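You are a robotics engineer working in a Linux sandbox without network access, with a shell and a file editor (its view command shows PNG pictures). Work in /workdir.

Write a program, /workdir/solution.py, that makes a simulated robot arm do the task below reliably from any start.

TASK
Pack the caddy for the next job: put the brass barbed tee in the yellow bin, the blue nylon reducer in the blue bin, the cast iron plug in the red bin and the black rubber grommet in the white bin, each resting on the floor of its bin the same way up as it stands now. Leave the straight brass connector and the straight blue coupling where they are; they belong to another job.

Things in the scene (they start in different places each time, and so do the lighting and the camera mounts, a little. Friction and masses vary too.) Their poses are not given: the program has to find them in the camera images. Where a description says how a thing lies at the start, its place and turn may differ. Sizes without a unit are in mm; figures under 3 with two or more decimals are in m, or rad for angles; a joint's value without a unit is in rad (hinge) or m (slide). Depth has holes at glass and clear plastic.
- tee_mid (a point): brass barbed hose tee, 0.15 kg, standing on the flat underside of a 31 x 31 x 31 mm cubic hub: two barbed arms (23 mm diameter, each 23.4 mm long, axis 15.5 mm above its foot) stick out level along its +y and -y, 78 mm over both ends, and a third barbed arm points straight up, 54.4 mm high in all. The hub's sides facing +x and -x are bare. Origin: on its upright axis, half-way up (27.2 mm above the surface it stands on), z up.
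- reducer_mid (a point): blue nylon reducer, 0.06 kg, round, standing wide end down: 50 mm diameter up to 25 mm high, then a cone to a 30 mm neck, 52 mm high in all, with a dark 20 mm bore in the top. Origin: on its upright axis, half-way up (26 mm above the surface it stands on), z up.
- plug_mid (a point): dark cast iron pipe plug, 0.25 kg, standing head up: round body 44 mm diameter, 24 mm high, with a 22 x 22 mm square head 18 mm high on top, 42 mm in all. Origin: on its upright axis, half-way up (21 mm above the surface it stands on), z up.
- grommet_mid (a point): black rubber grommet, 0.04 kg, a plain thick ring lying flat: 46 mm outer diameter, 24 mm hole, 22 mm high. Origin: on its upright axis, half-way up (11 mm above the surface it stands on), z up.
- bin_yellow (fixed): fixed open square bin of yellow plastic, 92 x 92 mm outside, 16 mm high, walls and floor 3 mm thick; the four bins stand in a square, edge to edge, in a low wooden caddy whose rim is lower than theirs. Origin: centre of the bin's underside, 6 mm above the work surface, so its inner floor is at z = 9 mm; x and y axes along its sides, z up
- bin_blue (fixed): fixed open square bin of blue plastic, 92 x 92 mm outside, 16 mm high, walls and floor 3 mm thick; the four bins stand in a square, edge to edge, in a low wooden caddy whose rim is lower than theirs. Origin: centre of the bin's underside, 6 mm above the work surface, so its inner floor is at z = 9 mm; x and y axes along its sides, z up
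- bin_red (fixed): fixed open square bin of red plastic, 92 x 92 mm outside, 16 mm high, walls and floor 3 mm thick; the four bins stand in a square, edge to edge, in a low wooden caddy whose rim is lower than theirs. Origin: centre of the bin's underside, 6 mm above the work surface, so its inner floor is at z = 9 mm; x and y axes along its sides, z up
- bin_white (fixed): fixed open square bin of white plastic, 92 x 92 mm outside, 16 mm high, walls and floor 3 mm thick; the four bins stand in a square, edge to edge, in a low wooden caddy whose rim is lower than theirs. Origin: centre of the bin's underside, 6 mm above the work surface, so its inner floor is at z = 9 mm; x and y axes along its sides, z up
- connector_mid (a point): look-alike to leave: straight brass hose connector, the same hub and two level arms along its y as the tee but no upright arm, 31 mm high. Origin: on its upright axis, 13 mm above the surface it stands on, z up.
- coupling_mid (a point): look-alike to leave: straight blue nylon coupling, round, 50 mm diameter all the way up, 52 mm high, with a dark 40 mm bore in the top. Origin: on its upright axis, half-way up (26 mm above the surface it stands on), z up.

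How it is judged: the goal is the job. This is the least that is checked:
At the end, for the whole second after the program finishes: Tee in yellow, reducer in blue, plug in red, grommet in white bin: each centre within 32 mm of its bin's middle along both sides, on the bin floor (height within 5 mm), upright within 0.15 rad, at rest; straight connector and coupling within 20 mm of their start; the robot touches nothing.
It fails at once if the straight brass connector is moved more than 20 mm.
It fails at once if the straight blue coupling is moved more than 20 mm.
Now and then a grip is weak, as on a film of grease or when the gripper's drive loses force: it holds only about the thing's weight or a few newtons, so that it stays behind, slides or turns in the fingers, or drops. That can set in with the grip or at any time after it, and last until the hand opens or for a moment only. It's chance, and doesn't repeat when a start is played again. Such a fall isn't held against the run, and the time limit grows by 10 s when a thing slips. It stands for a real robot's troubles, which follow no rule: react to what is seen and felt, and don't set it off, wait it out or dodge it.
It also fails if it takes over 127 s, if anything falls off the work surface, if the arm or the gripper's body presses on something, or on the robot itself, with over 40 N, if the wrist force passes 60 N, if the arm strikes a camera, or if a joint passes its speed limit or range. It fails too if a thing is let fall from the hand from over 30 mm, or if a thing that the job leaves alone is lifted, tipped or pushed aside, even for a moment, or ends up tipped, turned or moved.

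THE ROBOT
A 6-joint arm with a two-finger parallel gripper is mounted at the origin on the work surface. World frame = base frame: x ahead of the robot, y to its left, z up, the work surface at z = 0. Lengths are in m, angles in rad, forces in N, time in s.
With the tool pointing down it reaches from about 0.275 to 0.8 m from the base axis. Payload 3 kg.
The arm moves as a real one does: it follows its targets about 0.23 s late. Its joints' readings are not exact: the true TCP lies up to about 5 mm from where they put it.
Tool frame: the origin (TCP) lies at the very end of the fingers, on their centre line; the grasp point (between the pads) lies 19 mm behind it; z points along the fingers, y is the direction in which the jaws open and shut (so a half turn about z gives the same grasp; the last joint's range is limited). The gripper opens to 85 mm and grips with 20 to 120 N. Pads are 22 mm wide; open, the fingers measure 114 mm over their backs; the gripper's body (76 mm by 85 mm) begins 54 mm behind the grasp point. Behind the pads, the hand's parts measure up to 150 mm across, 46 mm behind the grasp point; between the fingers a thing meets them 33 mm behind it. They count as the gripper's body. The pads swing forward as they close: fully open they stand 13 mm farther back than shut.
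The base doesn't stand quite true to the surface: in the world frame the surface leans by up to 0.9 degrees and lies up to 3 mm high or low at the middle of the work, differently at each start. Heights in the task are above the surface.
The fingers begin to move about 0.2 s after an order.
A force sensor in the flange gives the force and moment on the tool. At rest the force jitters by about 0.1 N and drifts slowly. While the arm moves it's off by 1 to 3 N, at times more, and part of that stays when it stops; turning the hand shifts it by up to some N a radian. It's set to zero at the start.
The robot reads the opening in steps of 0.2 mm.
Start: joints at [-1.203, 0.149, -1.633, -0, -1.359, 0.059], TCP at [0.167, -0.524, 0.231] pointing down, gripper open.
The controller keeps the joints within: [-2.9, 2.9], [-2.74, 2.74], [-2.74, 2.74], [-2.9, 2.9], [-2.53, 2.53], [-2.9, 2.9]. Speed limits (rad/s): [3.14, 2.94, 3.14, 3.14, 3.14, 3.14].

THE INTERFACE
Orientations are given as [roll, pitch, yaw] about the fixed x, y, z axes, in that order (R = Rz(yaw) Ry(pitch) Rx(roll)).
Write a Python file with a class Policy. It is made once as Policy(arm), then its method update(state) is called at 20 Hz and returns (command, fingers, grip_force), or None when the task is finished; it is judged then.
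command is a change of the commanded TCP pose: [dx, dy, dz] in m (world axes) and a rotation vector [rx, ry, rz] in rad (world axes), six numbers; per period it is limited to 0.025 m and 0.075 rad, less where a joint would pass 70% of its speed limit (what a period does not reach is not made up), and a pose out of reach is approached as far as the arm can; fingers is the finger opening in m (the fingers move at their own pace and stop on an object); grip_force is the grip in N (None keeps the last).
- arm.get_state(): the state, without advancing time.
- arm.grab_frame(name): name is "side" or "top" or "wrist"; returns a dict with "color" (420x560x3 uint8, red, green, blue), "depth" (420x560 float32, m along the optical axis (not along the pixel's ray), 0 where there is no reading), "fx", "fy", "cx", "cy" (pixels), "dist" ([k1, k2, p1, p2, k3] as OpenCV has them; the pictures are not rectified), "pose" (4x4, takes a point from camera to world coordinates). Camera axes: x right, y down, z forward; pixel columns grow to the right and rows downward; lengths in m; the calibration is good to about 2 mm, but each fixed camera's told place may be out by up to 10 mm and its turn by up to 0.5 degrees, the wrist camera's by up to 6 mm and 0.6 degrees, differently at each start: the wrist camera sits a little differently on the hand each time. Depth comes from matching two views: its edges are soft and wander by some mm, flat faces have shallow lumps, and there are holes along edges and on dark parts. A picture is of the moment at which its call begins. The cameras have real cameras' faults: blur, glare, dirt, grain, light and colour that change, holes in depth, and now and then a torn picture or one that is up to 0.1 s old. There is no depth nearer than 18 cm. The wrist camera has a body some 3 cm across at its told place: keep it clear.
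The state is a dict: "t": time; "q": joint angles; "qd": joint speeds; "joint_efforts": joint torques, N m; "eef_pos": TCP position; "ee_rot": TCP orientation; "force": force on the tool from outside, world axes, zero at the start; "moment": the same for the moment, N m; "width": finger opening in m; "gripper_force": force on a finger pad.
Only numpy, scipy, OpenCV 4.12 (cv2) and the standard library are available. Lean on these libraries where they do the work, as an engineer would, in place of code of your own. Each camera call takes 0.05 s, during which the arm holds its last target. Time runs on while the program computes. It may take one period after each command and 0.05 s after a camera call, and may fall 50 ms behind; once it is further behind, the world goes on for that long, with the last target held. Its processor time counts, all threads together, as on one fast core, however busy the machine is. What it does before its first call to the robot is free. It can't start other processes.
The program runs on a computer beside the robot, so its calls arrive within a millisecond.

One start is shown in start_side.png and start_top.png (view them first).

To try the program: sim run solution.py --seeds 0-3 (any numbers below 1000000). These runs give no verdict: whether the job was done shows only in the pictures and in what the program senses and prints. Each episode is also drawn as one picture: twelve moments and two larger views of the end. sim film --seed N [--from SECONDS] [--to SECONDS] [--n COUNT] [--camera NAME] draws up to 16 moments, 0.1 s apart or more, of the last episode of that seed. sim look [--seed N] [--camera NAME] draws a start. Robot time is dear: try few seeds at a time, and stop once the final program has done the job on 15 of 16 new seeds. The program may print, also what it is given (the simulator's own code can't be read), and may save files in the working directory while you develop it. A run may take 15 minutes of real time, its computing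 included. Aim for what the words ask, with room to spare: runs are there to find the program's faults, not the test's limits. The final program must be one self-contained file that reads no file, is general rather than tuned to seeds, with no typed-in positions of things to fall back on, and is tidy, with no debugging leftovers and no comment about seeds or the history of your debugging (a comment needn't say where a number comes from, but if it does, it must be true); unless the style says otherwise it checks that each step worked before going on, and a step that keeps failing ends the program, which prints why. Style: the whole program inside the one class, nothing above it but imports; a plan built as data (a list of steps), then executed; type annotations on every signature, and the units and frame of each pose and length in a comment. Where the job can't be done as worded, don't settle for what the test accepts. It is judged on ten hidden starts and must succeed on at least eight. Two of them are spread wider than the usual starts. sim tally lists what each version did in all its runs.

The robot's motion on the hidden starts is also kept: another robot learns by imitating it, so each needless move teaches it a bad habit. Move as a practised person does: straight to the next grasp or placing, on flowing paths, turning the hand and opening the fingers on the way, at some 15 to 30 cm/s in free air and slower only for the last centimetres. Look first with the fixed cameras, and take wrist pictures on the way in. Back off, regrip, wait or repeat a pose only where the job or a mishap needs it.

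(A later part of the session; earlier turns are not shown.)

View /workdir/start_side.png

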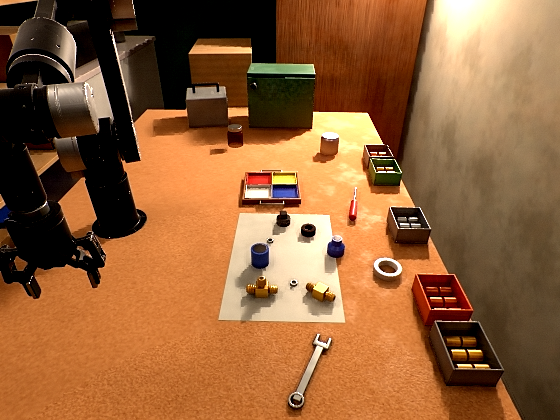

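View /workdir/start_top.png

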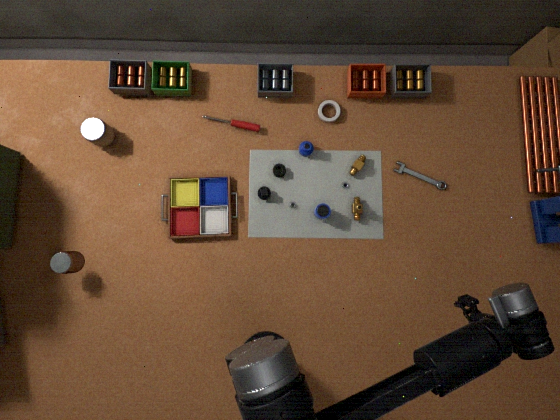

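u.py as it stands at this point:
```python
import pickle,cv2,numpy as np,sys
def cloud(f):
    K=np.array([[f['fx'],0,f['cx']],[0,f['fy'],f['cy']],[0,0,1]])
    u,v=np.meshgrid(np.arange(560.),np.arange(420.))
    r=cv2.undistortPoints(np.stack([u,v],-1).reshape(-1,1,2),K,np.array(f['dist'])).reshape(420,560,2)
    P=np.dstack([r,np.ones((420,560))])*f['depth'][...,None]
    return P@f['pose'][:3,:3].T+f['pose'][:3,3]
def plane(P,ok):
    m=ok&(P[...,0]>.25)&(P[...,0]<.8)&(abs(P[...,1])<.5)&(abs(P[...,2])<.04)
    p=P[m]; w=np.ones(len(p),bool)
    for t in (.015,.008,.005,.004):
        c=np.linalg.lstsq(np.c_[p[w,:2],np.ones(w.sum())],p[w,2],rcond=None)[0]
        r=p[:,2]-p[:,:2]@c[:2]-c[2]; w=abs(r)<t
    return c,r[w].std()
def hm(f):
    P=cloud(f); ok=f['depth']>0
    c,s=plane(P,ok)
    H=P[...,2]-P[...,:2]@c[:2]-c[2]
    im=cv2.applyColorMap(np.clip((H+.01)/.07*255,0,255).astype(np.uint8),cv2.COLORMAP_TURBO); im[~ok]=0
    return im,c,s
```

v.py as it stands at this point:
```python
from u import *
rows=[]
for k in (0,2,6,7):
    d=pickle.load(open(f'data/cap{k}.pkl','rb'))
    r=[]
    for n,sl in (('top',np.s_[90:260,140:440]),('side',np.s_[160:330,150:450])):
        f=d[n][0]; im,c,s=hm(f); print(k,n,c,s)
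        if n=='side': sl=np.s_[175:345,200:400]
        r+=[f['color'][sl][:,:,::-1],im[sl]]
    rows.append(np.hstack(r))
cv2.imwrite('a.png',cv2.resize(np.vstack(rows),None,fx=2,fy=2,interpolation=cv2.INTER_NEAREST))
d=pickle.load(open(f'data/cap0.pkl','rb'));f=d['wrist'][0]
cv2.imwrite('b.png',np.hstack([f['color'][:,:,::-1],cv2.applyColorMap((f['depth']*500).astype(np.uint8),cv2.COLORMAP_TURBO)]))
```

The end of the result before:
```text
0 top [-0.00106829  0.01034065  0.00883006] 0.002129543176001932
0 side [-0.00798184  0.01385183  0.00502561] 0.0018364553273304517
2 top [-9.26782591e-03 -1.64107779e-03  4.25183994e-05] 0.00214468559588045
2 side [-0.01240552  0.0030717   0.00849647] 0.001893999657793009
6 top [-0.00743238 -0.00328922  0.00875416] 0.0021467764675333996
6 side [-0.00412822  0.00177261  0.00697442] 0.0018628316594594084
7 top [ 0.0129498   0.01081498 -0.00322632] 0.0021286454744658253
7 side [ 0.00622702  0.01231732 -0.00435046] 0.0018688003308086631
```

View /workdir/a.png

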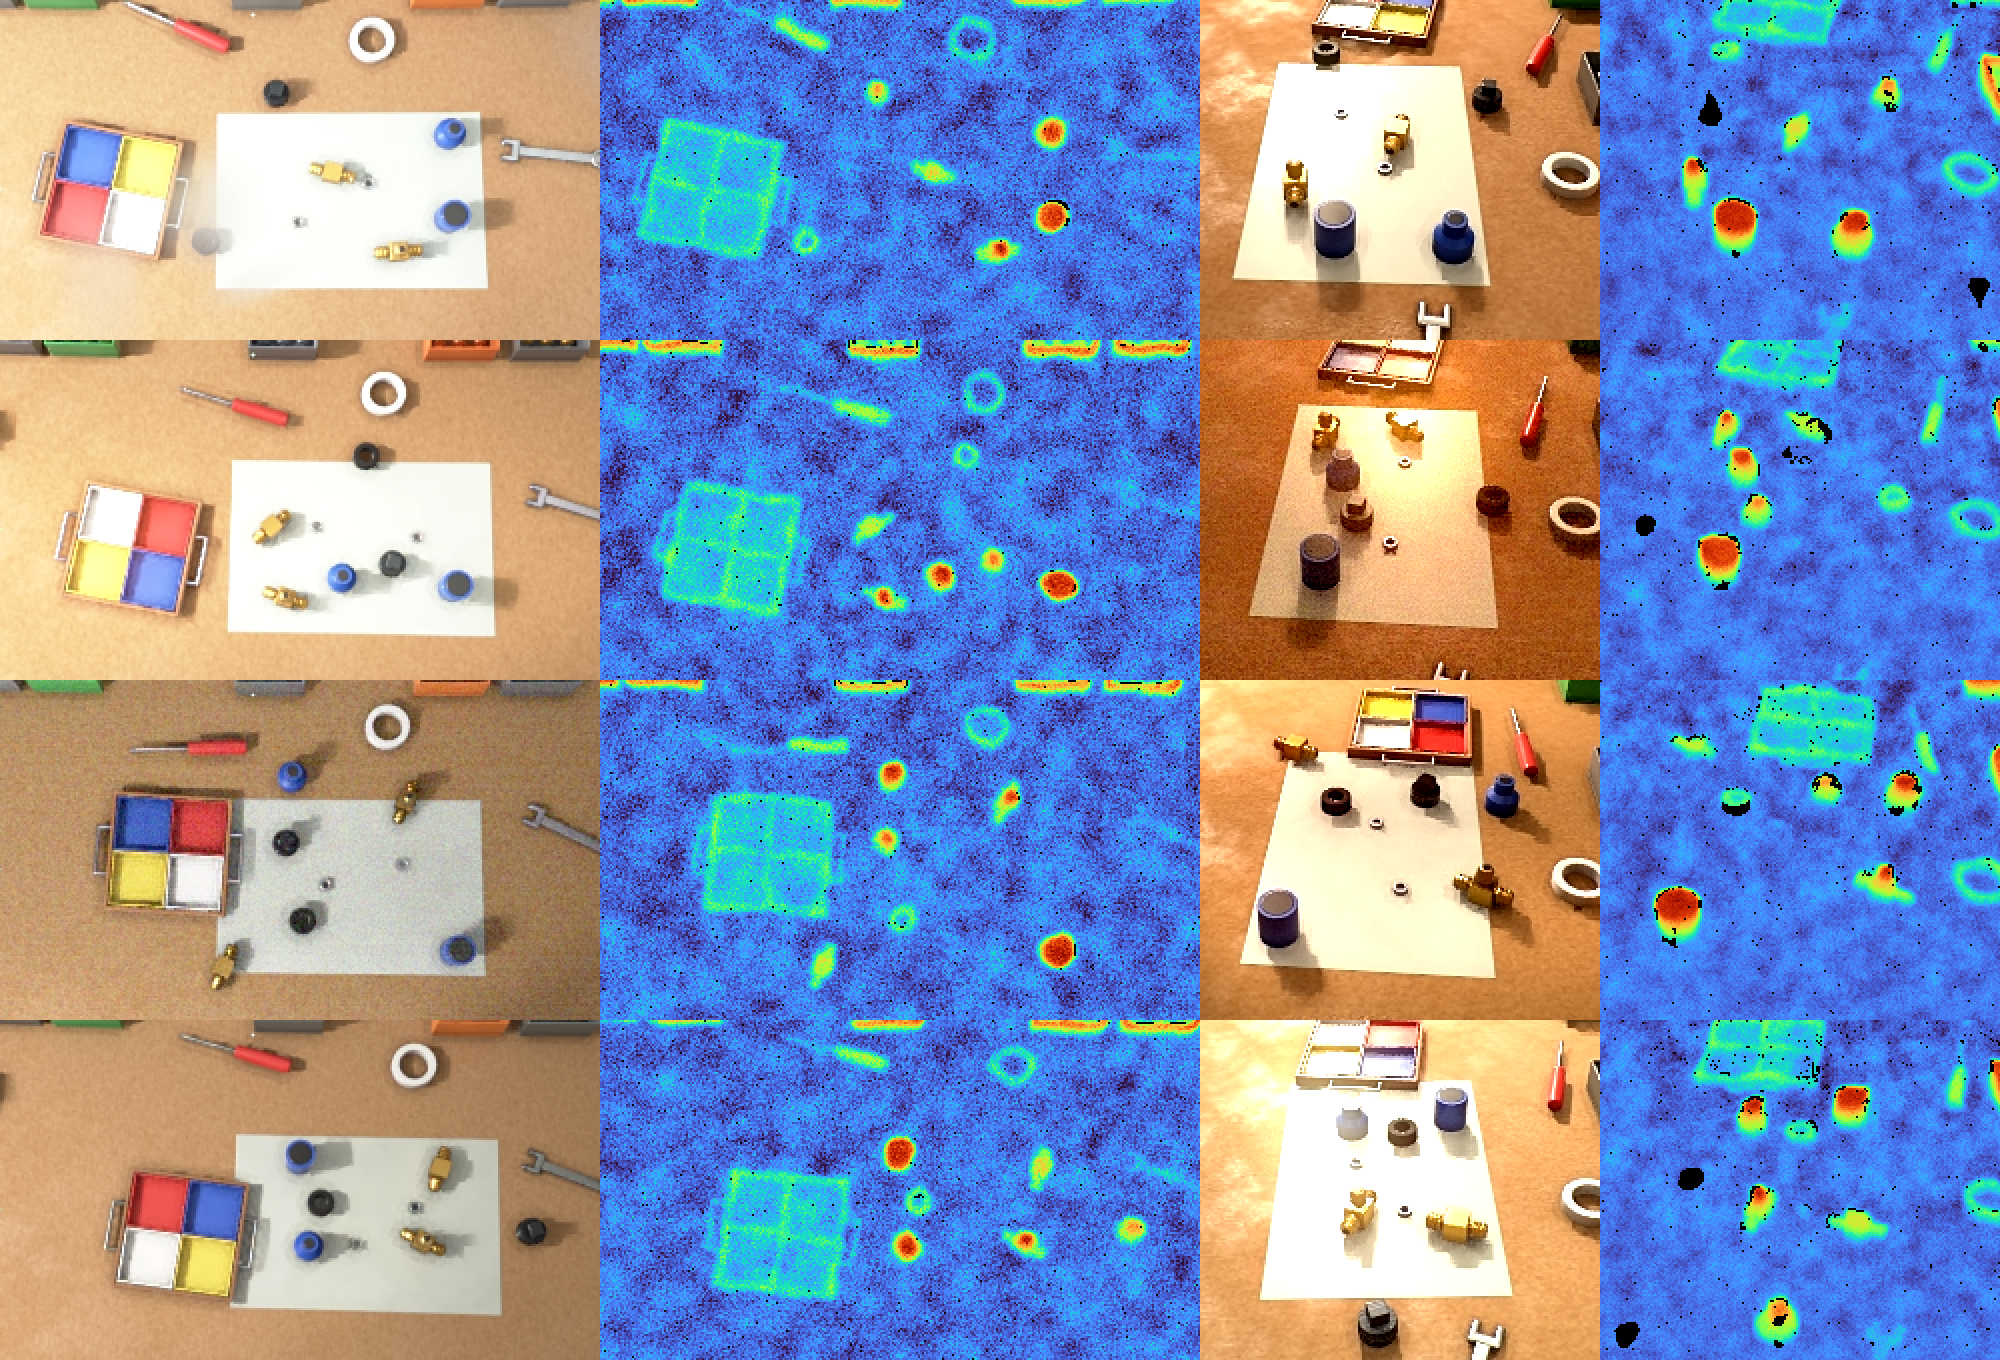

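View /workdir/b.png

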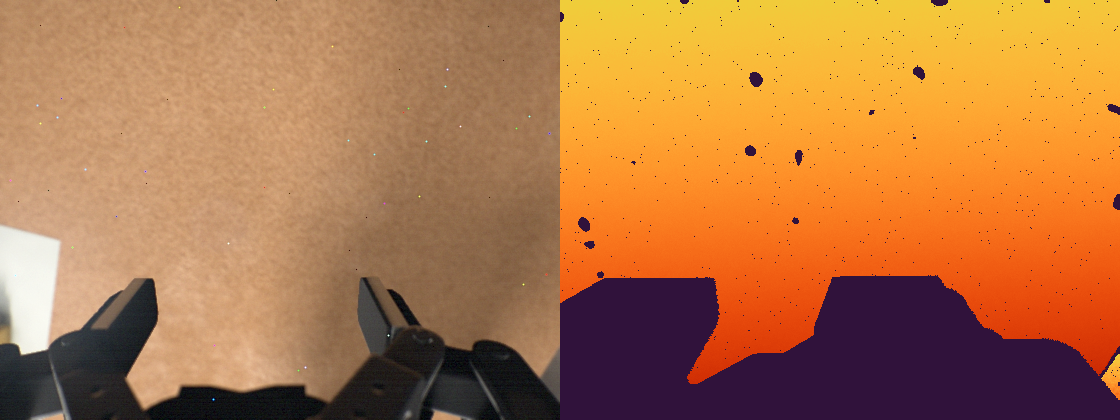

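```bash
cd /workdir; cat > v.py <<'E'
from u import *
from scipy.spatial.transform import Rotation as R
np.set_printoptions(precision=4,suppress=True,linewidth=160)
ims=[]
for k in range(8):
    d=pickle.load(open(f'data/cap{k}.pkl','rb')); s=d['state']
    T=np.eye(4);T[:3,:3]=R.from_euler('xyz',s['ee_rot']).as_matrix();T[:3,3]=s['eef_pos']
    f=d['wrist'][0]; C=np.linalg.inv(T)@f['pose']
    P=cloud(f)[f['depth']>.2]; P=P[abs(P[:,2])<.02]
    c=np.linalg.lstsq(np.c_[P[:,:2]-s['eef_pos'][:2],np.ones(len(P))],P[:,2],rcond=None)[0]
    print(k,C[:3,3],R.from_matrix(C[:3,:3]).as_euler('xyz',degrees=True),f['fx'],f['cx'],f['cy'],c,(P[:,2]-np.c_[P[:,:2]-s['eef_pos'][:2],np.ones(len(P))]@c).std())
    ims.append(cv2.resize(f['color'][240:420,40:540,::-1],None,fx=2,fy=2,interpolation=cv2.INTER_CUBIC))
cv2.imwrite('a.png',np.vstack([np.hstack(ims[i:i+2]) for i in (0,2,4,6)]))
E
python3 v.py
```

View /workdir/a.png

```text
0 [ 0.0709  0.0116 -0.1429] [-16.3875  -0.0115  90.0164] 340.2 280.33125 211.2325 [0.0124 0.0059 0.004 ] 0.0008394493775865271
1 [ 0.0709  0.0117 -0.1429] [-16.3869  -0.0116  90.016 ] 340.2 280.33125 211.2325 [ 0.0237  0.0018 -0.0035] 0.0008701950507741873
2 [ 0.0709  0.0116 -0.1429] [-16.3865  -0.0111  90.0158] 340.2 280.33125 211.2325 [-0.0022 -0.006   0.0045] 0.0008771495306586058
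3 [ 0.0709  0.0117 -0.1429] [-16.3859  -0.0116  90.0157] 340.2 280.33125 211.2325 [ 0.0037  0.0027 -0.0036] 0.0013213962229710018
4 [ 0.0709  0.0116 -0.1429] [-16.3862  -0.0122  90.0155] 340.2 280.33125 211.2325 [-0.0055 -0.0046  0.0089] 0.000889580033105975
5 [ 0.0709  0.0117 -0.1429] [-16.3872  -0.0126  90.0171] 340.2 280.33125 211.2325 [ 0.0042  0.0053 -0.0039] 0.0008598277403881531
6 [ 0.0709  0.0116 -0.1429] [-16.3861  -0.0119  90.0143] 340.2 280.33125 211.2325 [-0.0032 -0.0004  0.0117] 0.000847994984853756
7 [ 0.0709  0.0116 -0.1429] [-16.3862  -0.0129  90.0162] 340.2 280.33125 211.2325 [ 0.0085  0.0107 -0.0046] 0.0008543326898300221
```

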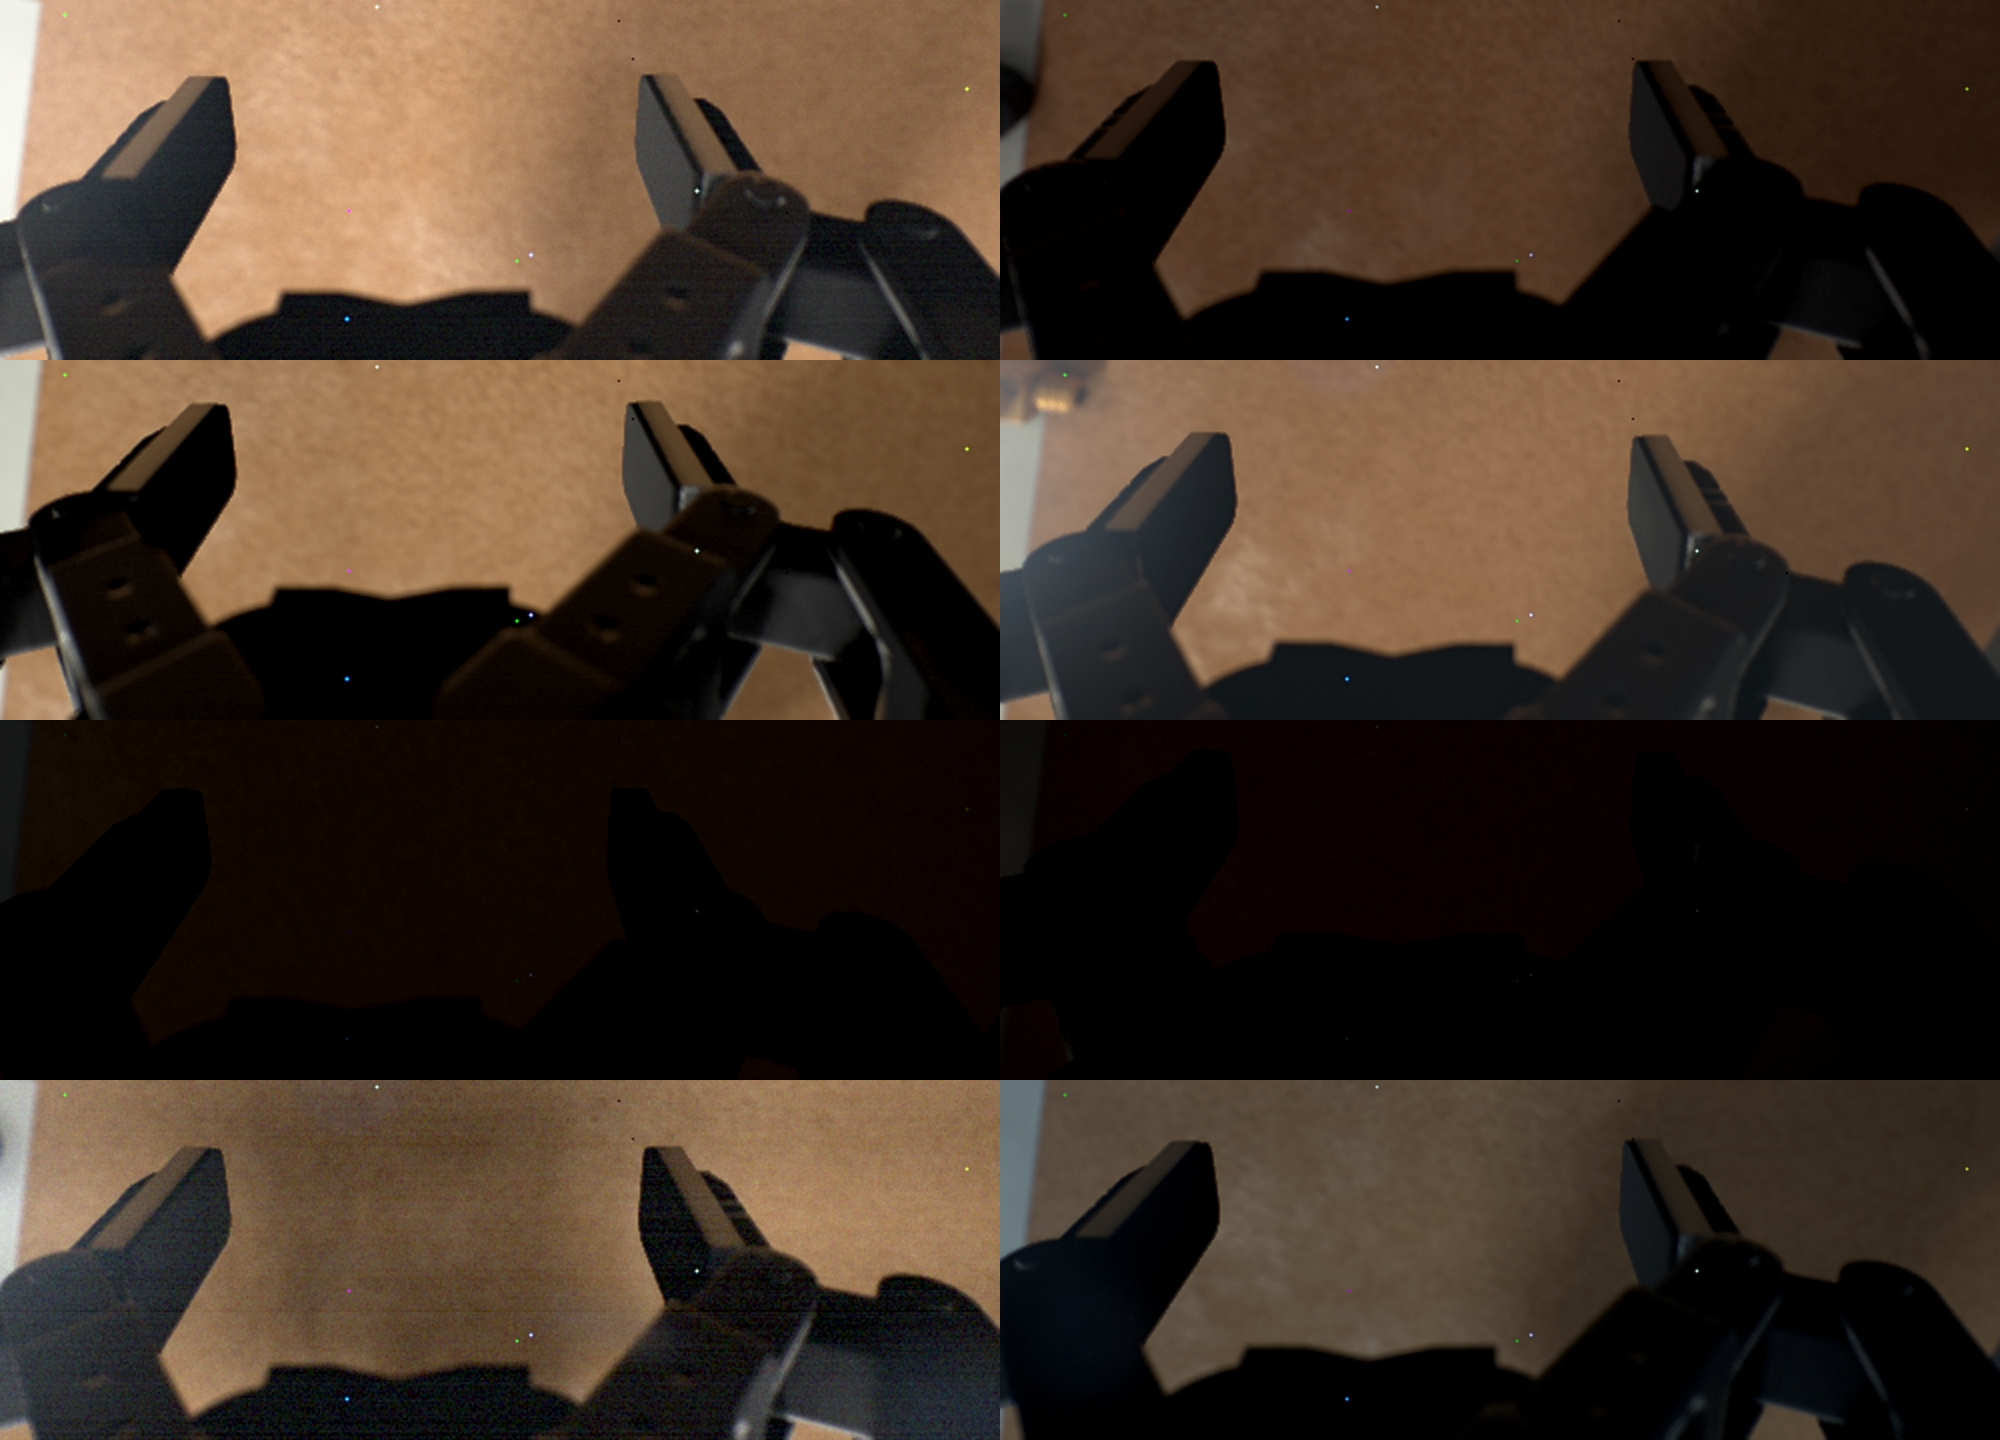

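```bash
cd /workdir; cat > v.py <<'E'
from u import *
ims=[]
for k in range(8):
    d=pickle.load(open(f'data/cap{k}.pkl','rb')); s=d['state']
    c=np.mean([f['color'] for f in d['wrist']],0)
    print([round(f['color'].mean(),1) for f in d['wrist']],[round(f['color'].mean(),1) for f in d['top']])
    c=np.clip(c/np.percentile(c,70)*180,0,255).astype(np.uint8)
    sl=np.s_[250:340,90:430]
    im=cv2.resize(c[sl][:,:,::-1],None,fx=3,fy=3,interpolation=cv2.INTER_NEAREST)
    for f,col in zip(d['wrist'],[(0,255,0),(255,0,0),(0,255,255)]):
        m=cv2.resize((f['depth'][sl]==0).astype(np.uint8),None,fx=3,fy=3,interpolation=cv2.INTER_NEAREST)
        cs,_=cv2.findContours(m,cv2.RETR_LIST,cv2.CHAIN_APPROX_NONE)
        cv2.drawContours(im,[c for c in cs if len(c)>30],-1,col,1)
    ims.append(im)
cv2.imwrite('a.png',np.vstack([np.hstack(ims[i:i+2]) for i in (0,2,4,6)]))
E
python3 v.py
```

View /workdir/a.png

```text
[np.float64(126.9), np.float64(155.6), np.float64(126.9)] [np.float64(165.1), np.float64(127.7), np.float64(125.4)]
[np.float64(42.9), np.float64(52.3), np.float64(43.5)] [np.float64(122.4), np.float64(131.2), np.float64(100.0)]
[np.float64(91.6), np.float64(104.0), np.float64(88.7)] [np.float64(153.6), np.float64(118.5), np.float64(133.6)]
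[np.float64(91.8), np.float64(97.2), np.float64(91.8)] [np.float64(107.9), np.float64(97.7), np.float64(128.7)]
[np.float64(5.9), np.float64(5.9), np.float64(7.5)] [np.float64(146.6), np.float64(108.4), np.float64(125.9)]
[np.float64(2.3), np.float64(5.7), np.float64(5.7)] [np.float64(124.4), np.float64(165.3), np.float64(156.0)]
[np.float64(95.3), np.float64(111.4), np.float64(124.2)] [np.float64(114.2), np.float64(114.7), np.float64(114.3)]
[np.float64(54.1), np.float64(54.1), np.float64(54.0)] [np.float64(122.9), np.float64(123.0), np.float64(122.9)]
```

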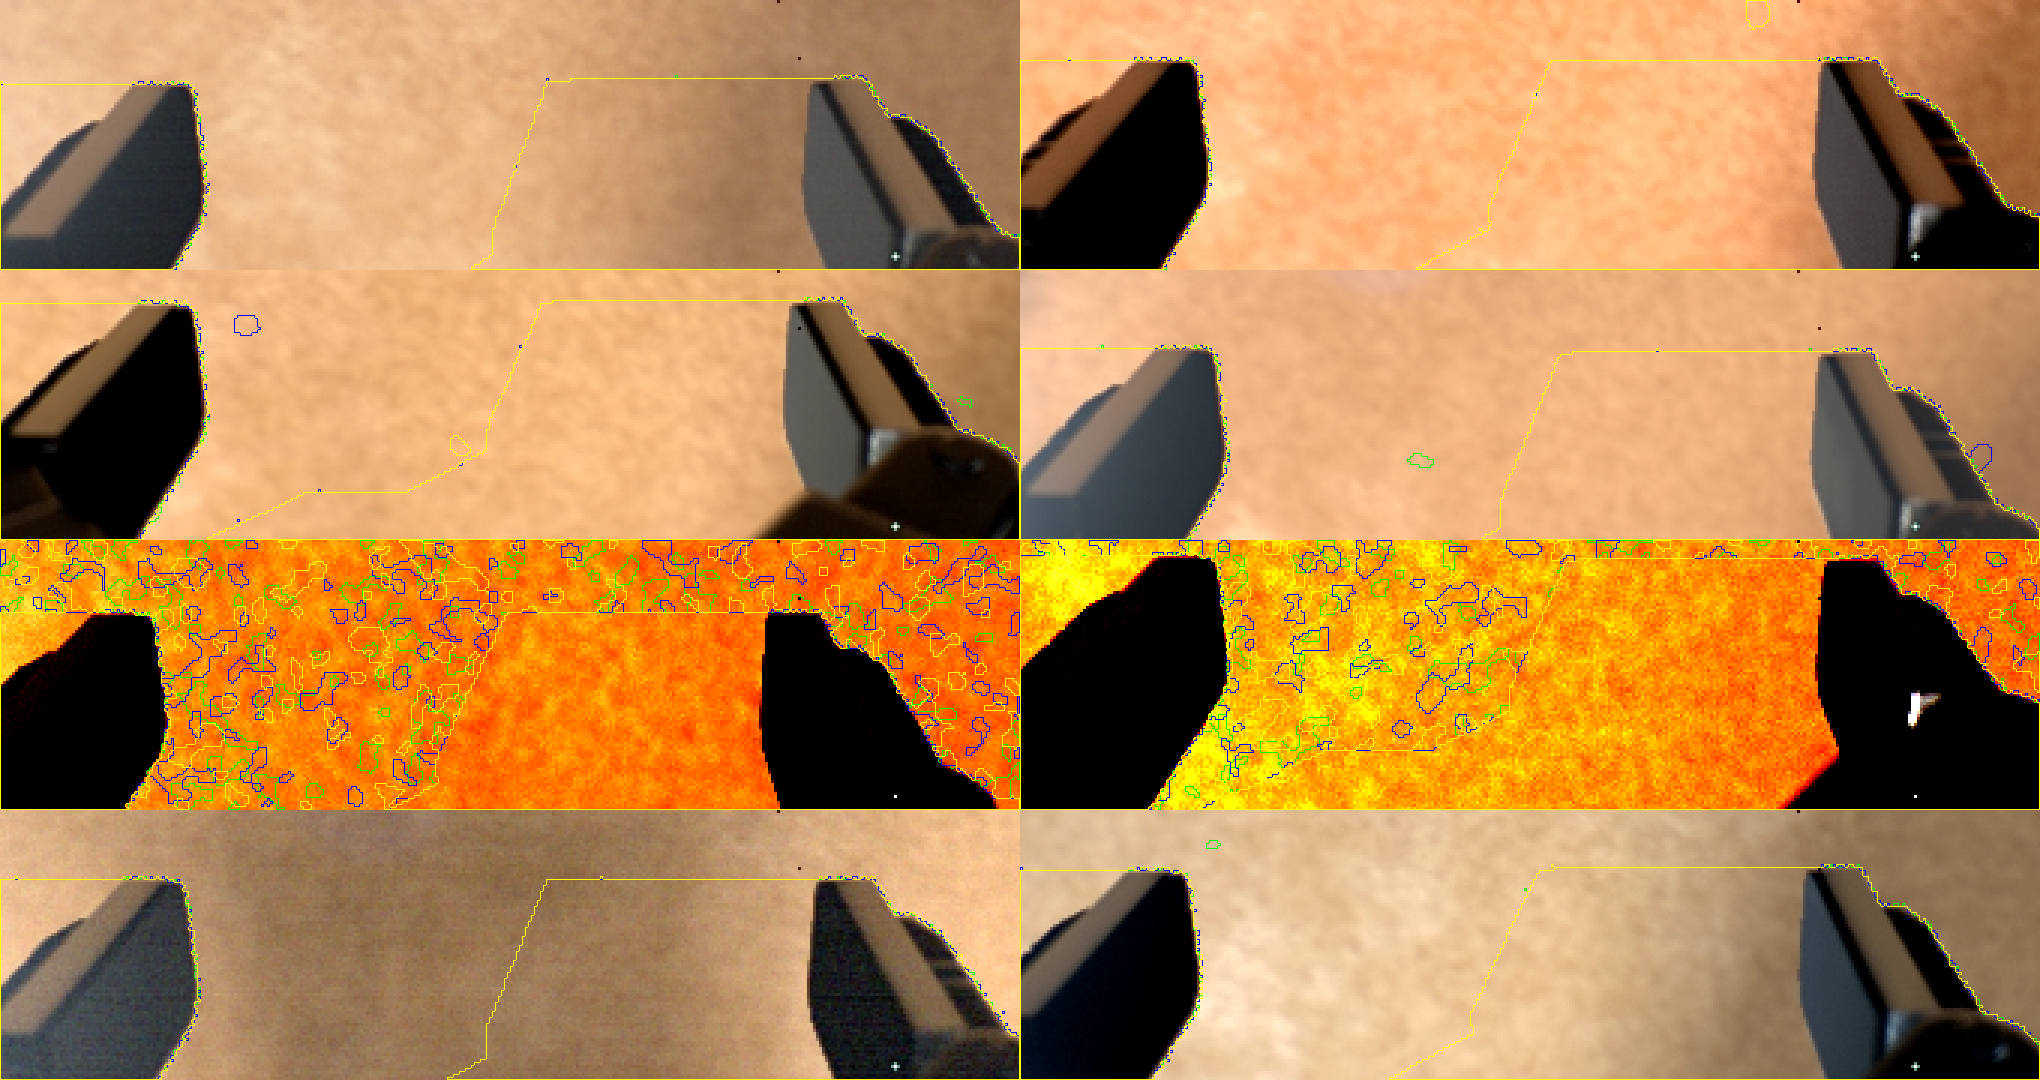

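```bash
cd /workdir; cat > p.py <<'E'
from u import *
import time
from scipy.optimize import linear_sum_assignment
np.set_printoptions(precision=3,suppress=True,linewidth=160)
def model(name,x,y):
    r=np.hypot(x,y)
    if name in('tee','connector'):
        arm=np.where((abs(y)<39)&(abs(x)<11.5),15.5+np.sqrt(np.maximum(11.5**2-x*x,0)),0)
        h=np.where((abs(x)<15.5)&(abs(y)<15.5),31,arm)
        return np.where(r<11.5,54.4,h) if name=='tee' else h
    if name=='reducer': return np.where(r<15,52,np.where(r<25,25+(25-r)*1.3,0))
    if name=='coupling': return np.where(r<25,52,0)
    if name=='plug': return np.where(r<12.4,42,np.where(r<22,24,0))
    if name=='grommet': return np.where((r<23)&(r>12),22,0)
    if name=='caddy':
        a,b=abs(x),abs(y); m=np.maximum(a,b)
        return np.where(m<92,np.where((m>89)|(np.minimum(a,b)<3),22,9),np.where(m<99,16,0))
C=2.5
def templ(name,yaw,blur,margin):
    R=125+25 if name=='caddy' else 55
    n=int(R/C); g=(np.arange((2*n+1)*3)-(3*n+1))*C/3
    X,Y=np.meshgrid(g,g,indexing='ij'); c,s=np.cos(yaw),np.sin(yaw)
    h=model(name,c*X+s*Y,-s*X+c*Y).astype(np.float32)
    h=cv2.resize(h,(2*n+1,2*n+1),interpolation=cv2.INTER_AREA)
    m=cv2.distanceTransform((h<1).astype(np.uint8),cv2.DIST_L2,3)*C<=margin
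    return cv2.GaussianBlur(h,(0,0),blur/C),m.astype(np.float32)
X0,Y0,NX,NY=150,-600,300,480
def grid(fs):
    S=np.zeros((NX*NY,5))
    for f in fs:
        P=cloud(f);ok=f['depth']>0;c,_=plane(P,ok)
        p=P[ok]*1000; h=p[:,2]-p[:,:2]@c[:2]-c[2]*1000
        i=np.rint((p[:,0]-X0)/C).astype(int);j=np.rint((p[:,1]-Y0)/C).astype(int)
        m=(i>=0)&(i<NX)&(j>=0)&(j<NY); k=(i*NY+j)[m]
        col=f['color'][ok][m]
        for a,w in enumerate([None,h[m],*col.T]): S[:,a]+=np.bincount(k,w,NX*NY)
    S=S.reshape(NX,NY,5).astype(np.float32)
    S=np.dstack([cv2.GaussianBlur(S[...,a],(0,0),.8) for a in range(5)])
    W=S[...,0]; return S[...,1]/(W+1e-6),S[...,2:]/(W[...,None]+1e-6),(W>.05).astype(np.float32)
names=['tee','connector','reducer','coupling','plug','grommet','caddy']
T={n:[(y,*templ(n,y,3.5,10)) for y in (np.arange(12)*np.pi/12 if n in names[:2] else np.arange(18)*np.pi/36 if n=='caddy' else [0])] for n in names}
def corr(a,k): return cv2.filter2D(a,-1,k,borderType=cv2.BORDER_CONSTANT)
def survey(fs):
    H,col,V=grid(fs); out={}
    for n in names:
        cs=np.array([(corr(H*H*V,m)-2*corr(H*V,t*m)+corr(V,t*t*m)+.3*corr(1-V,t*t*m))/(t*t*m).sum() for y,t,m in T[n]])
        best=cs.min(0); arg=cs.argmin(0); L=[]
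        for q in range(3):
            i,j=np.unravel_index(best.argmin(),best.shape); L.append((X0+i*C,Y0+j*C,T[n][arg[i,j]][0],best[i,j]))
            cv2.circle(best,(int(j),int(i)),14,9,-1)
        out[n]=np.array(L)
    return out,H,col
if __name__=='__main__':
    ims=[]
    for k in range(8):
        d=pickle.load(open(f'data/cap{k}.pkl','rb'))
        t=time.time();o,H,col=survey(d['top']);print(k,time.time()-t)
        for n in o: print('  %10s'%n,*o[n])
        ims.append(np.hstack([cv2.applyColorMap(np.clip((H+10)/70*255,0,255).astype(np.uint8),cv2.COLORMAP_TURBO),col[...,::-1].astype(np.uint8)]))
    cv2.imwrite('a.png',np.vstack([np.hstack(ims[i:i+2]) for i in (0,2,4,6)]))
E
python3 p.py
```

View /workdir/a.png

```text
0 12.02412462234497
         tee [ 445.    -235.       0.       0.047] [ 580.    -132.5      2.88     0.117] [897.5   527.5     2.094   0.171]
   connector [ 580.   -132.5     2.88    0.05] [ 897.5   -600.       2.356    0.118] [817.5    82.5     2.618   0.159]
     reducer [ 642.5   -327.5      0.       0.035] [ 500.    -325.       0.       0.096] [ 445.    -232.5      0.       0.114]
    coupling [ 500.   -325.      0.      0.03] [ 642.5   -327.5      0.       0.078] [895.    287.5     0.      0.125]
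        plug [717.5   -37.5     0.      0.044] [ 580.    -132.5      0.       0.146] [ 445.    -235.       0.       0.158]
     grommet [465.     85.      0.      0.093] [ 897.5   -600.       0.       0.147] [150.    597.5     0.      0.257]
       caddy [555.    240.      1.396   0.101] [150.    597.5     0.96    0.268] [547.5   205.      1.309   0.29 ]
1 12.179152965545654
         tee [625.     85.      1.571   0.039] [ 475.    -160.       0.262    0.106] [ 397.5   -315.       0.524    0.165]
   connector [ 475.    -160.       0.262    0.045] [625.     85.      1.571   0.129] [ 897.5   -600.       2.356    0.138]
     reducer [ 705.    -112.5      0.       0.032] [ 397.5   -317.5      0.       0.115] [625.     85.      0.      0.152]
    coupling [ 600.    -312.5      0.       0.073] [ 705.   -112.5     0.      0.14] [ 892.5   -542.5      0.       0.155]
        plug [ 400.    -317.5      0.       0.035] [ 705.    -112.5      0.       0.159] [ 475.    -160.       0.       0.161]
     grommet [ 547.5  -122.5     0.      0.15] [ 897.5   -600.       0.       0.216] [ 597.5   -600.       0.       0.347]
       caddy [465.    287.5     0.      0.107] [462.5   322.5     0.      0.258] [430.    290.      0.      0.311]
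2 12.334542751312256
         tee [430.    -30.      2.88    0.049] [555.     -7.5     0.524   0.15 ] [897.5   277.5     1.833   0.172]
   connector [555.     -7.5     0.524   0.078] [430.   -30.     2.88   0.13] [150.    597.5     2.356   0.159]
     reducer [ 467.5   -125.       0.       0.017] [ 495.    -212.5      0.       0.142] [430.    -30.      0.      0.148]
    coupling [ 452.5   -317.5      0.       0.067] [ 467.5   -125.       0.       0.097] [897.5  407.5    0.     0.19]
        plug [ 495.    -212.5      0.       0.033] [430.    -27.5     0.      0.128] [555.     -2.5     0.      0.144]
     grommet [ 680.    -167.5      0.       0.125] [150.    597.5     0.      0.224] [ 897.5   -600.       0.       0.308]
       caddy [515.    232.5     1.396   0.121] [150.    597.5     0.175   0.267] [550.    227.5     1.396   0.286]
3 11.943883657455444
         tee [ 402.5   -365.       1.571    0.055] [ 667.5   -120.       0.524    0.091] [510.    -20.      0.785   0.146]
   connector [ 667.5   -120.       0.524    0.053] [ 150.    -600.       0.524    0.118] [810.     15.      2.618   0.14 ]
     reducer [685.     0.     0.     0.03] [ 897.5   -287.5      0.       0.131] [ 897.5   -377.5      0.       0.132]
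    coupling [ 480.    -142.5      0.       0.028] [897.5   377.5     0.      0.104] [ 897.5  -290.      0.      0.11]
        plug [510.    -20.      0.      0.034] [ 667.5   -120.       0.       0.147] [ 897.5   -437.5      0.       0.163]
     grommet [ 612.5   -180.       0.       0.104] [ 150.   -600.      0.      0.22] [ 897.5   -600.       0.       0.232]
       caddy [597.5   230.      1.396   0.142] [150.    597.5     0.873   0.266] [592.5   195.      1.396   0.312]
4 8.740013360977173
         tee [ 477.5   -260.       1.833    0.064] [ 447.5   -392.5      0.785    0.111] [637.5   -27.5     1.047   0.179]
   connector [ 447.5   -392.5      0.785    0.042] [ 475.    -260.       1.833    0.113] [897.5   597.5     0.785   0.161]
     reducer [540.     17.5     0.      0.018] [640.   -27.5    0.     0.13] [ 480.    -260.       0.       0.188]
    coupling [735.    -2.5    0.     0.07] [540.     17.5     0.      0.106] [897.5   422.5     0.      0.174]
        plug [640.    -27.5     0.      0.019] [ 480.    -260.       0.       0.142] [ 447.5   -392.5      0.       0.221]
     grommet [ 430.    -137.5      0.       0.112] [150.    597.5     0.      0.254] [897.5   597.5     0.      0.282]
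       caddy [465.    277.5     0.175   0.113] [470.    242.5     0.262   0.298] [150.    597.5     1.047   0.316]
5 11.655791282653809
         tee [ 520.    -250.       1.833    0.058] [412.5   -25.      1.047   0.09 ] [897.5   417.5     1.571   0.173]
   connector [412.5   -25.      1.047   0.05 ] [ 520.    -250.       1.833    0.122] [150.    597.5     2.356   0.166]
     reducer [ 440.    -150.       0.       0.046] [545.   -52.5    0.     0.13] [ 520.    -250.       0.       0.145]
    coupling [ 622.5   -172.5      0.       0.059] [ 440.    -150.       0.       0.114] [897.5   420.      0.      0.162]
        plug [545.   -52.5    0.     0.04] [ 520.    -250.       0.       0.103] [410.    -22.5     0.      0.176]
     grommet [ 567.5   -357.5      0.       0.144] [150.    597.5     0.      0.266] [ 897.5   -600.       0.       0.292]
       caddy [587.5   250.      1.484   0.088] [585.    215.      1.484   0.273] [590.    285.      1.484   0.282]
6 11.467507123947144
         tee [ 672.5   -260.       1.047    0.041] [ 897.5   -437.5      1.309    0.143] [387.5    50.      1.047   0.145]
   connector [387.5    50.      1.047   0.062] [ 672.5   -260.       1.047    0.12 ] [ 897.5   -437.5      1.309    0.142]
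     reducer [715.   -62.5    0.     0.04] [602.5   -55.      0.      0.132] [ 675.    -260.       0.       0.133]
    coupling [ 417.5   -337.5      0.       0.083] [717.5   -65.      0.      0.157] [ 897.5   -440.       0.       0.194]
        plug [602.5   -55.      0.      0.024] [ 675.    -260.       0.       0.131] [715.    -62.5     0.      0.146]
     grommet [467.5   -82.5     0.      0.117] [150.    597.5     0.      0.286] [897.5   597.5     0.      0.307]
       caddy [577.5   145.      1.484   0.124] [150.    597.5     1.396   0.254] [580.    180.      0.      0.257]
7 12.770464897155762
         tee [ 497.5   -257.5      2.618    0.082] [ 625.    -285.       1.309    0.104] [897.5   285.      1.833   0.138]
   connector [ 625.    -285.       1.309    0.031] [812.5   20.     2.88   0.12] [ 150.    -600.       0.524    0.122]
     reducer [482.5  -62.5    0.     0.03] [ 497.5   -260.       0.       0.134] [ 522.5   -432.5      0.       0.137]
    coupling [640.    -45.      0.      0.083] [482.5   -62.5     0.      0.086] [ 897.5   -535.       0.       0.175]
        plug [ 522.5   -432.5      0.       0.026] [ 497.5   -260.       0.       0.117] [ 625.   -285.      0.      0.18]
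     grommet [562.5   -82.5     0.      0.099] [150.   597.5    0.     0.27] [ 150.    -600.       0.       0.293]
       caddy [500.    147.5     1.484   0.104] [150.    597.5     0.436   0.243] [497.5   112.5     1.484   0.257]
```

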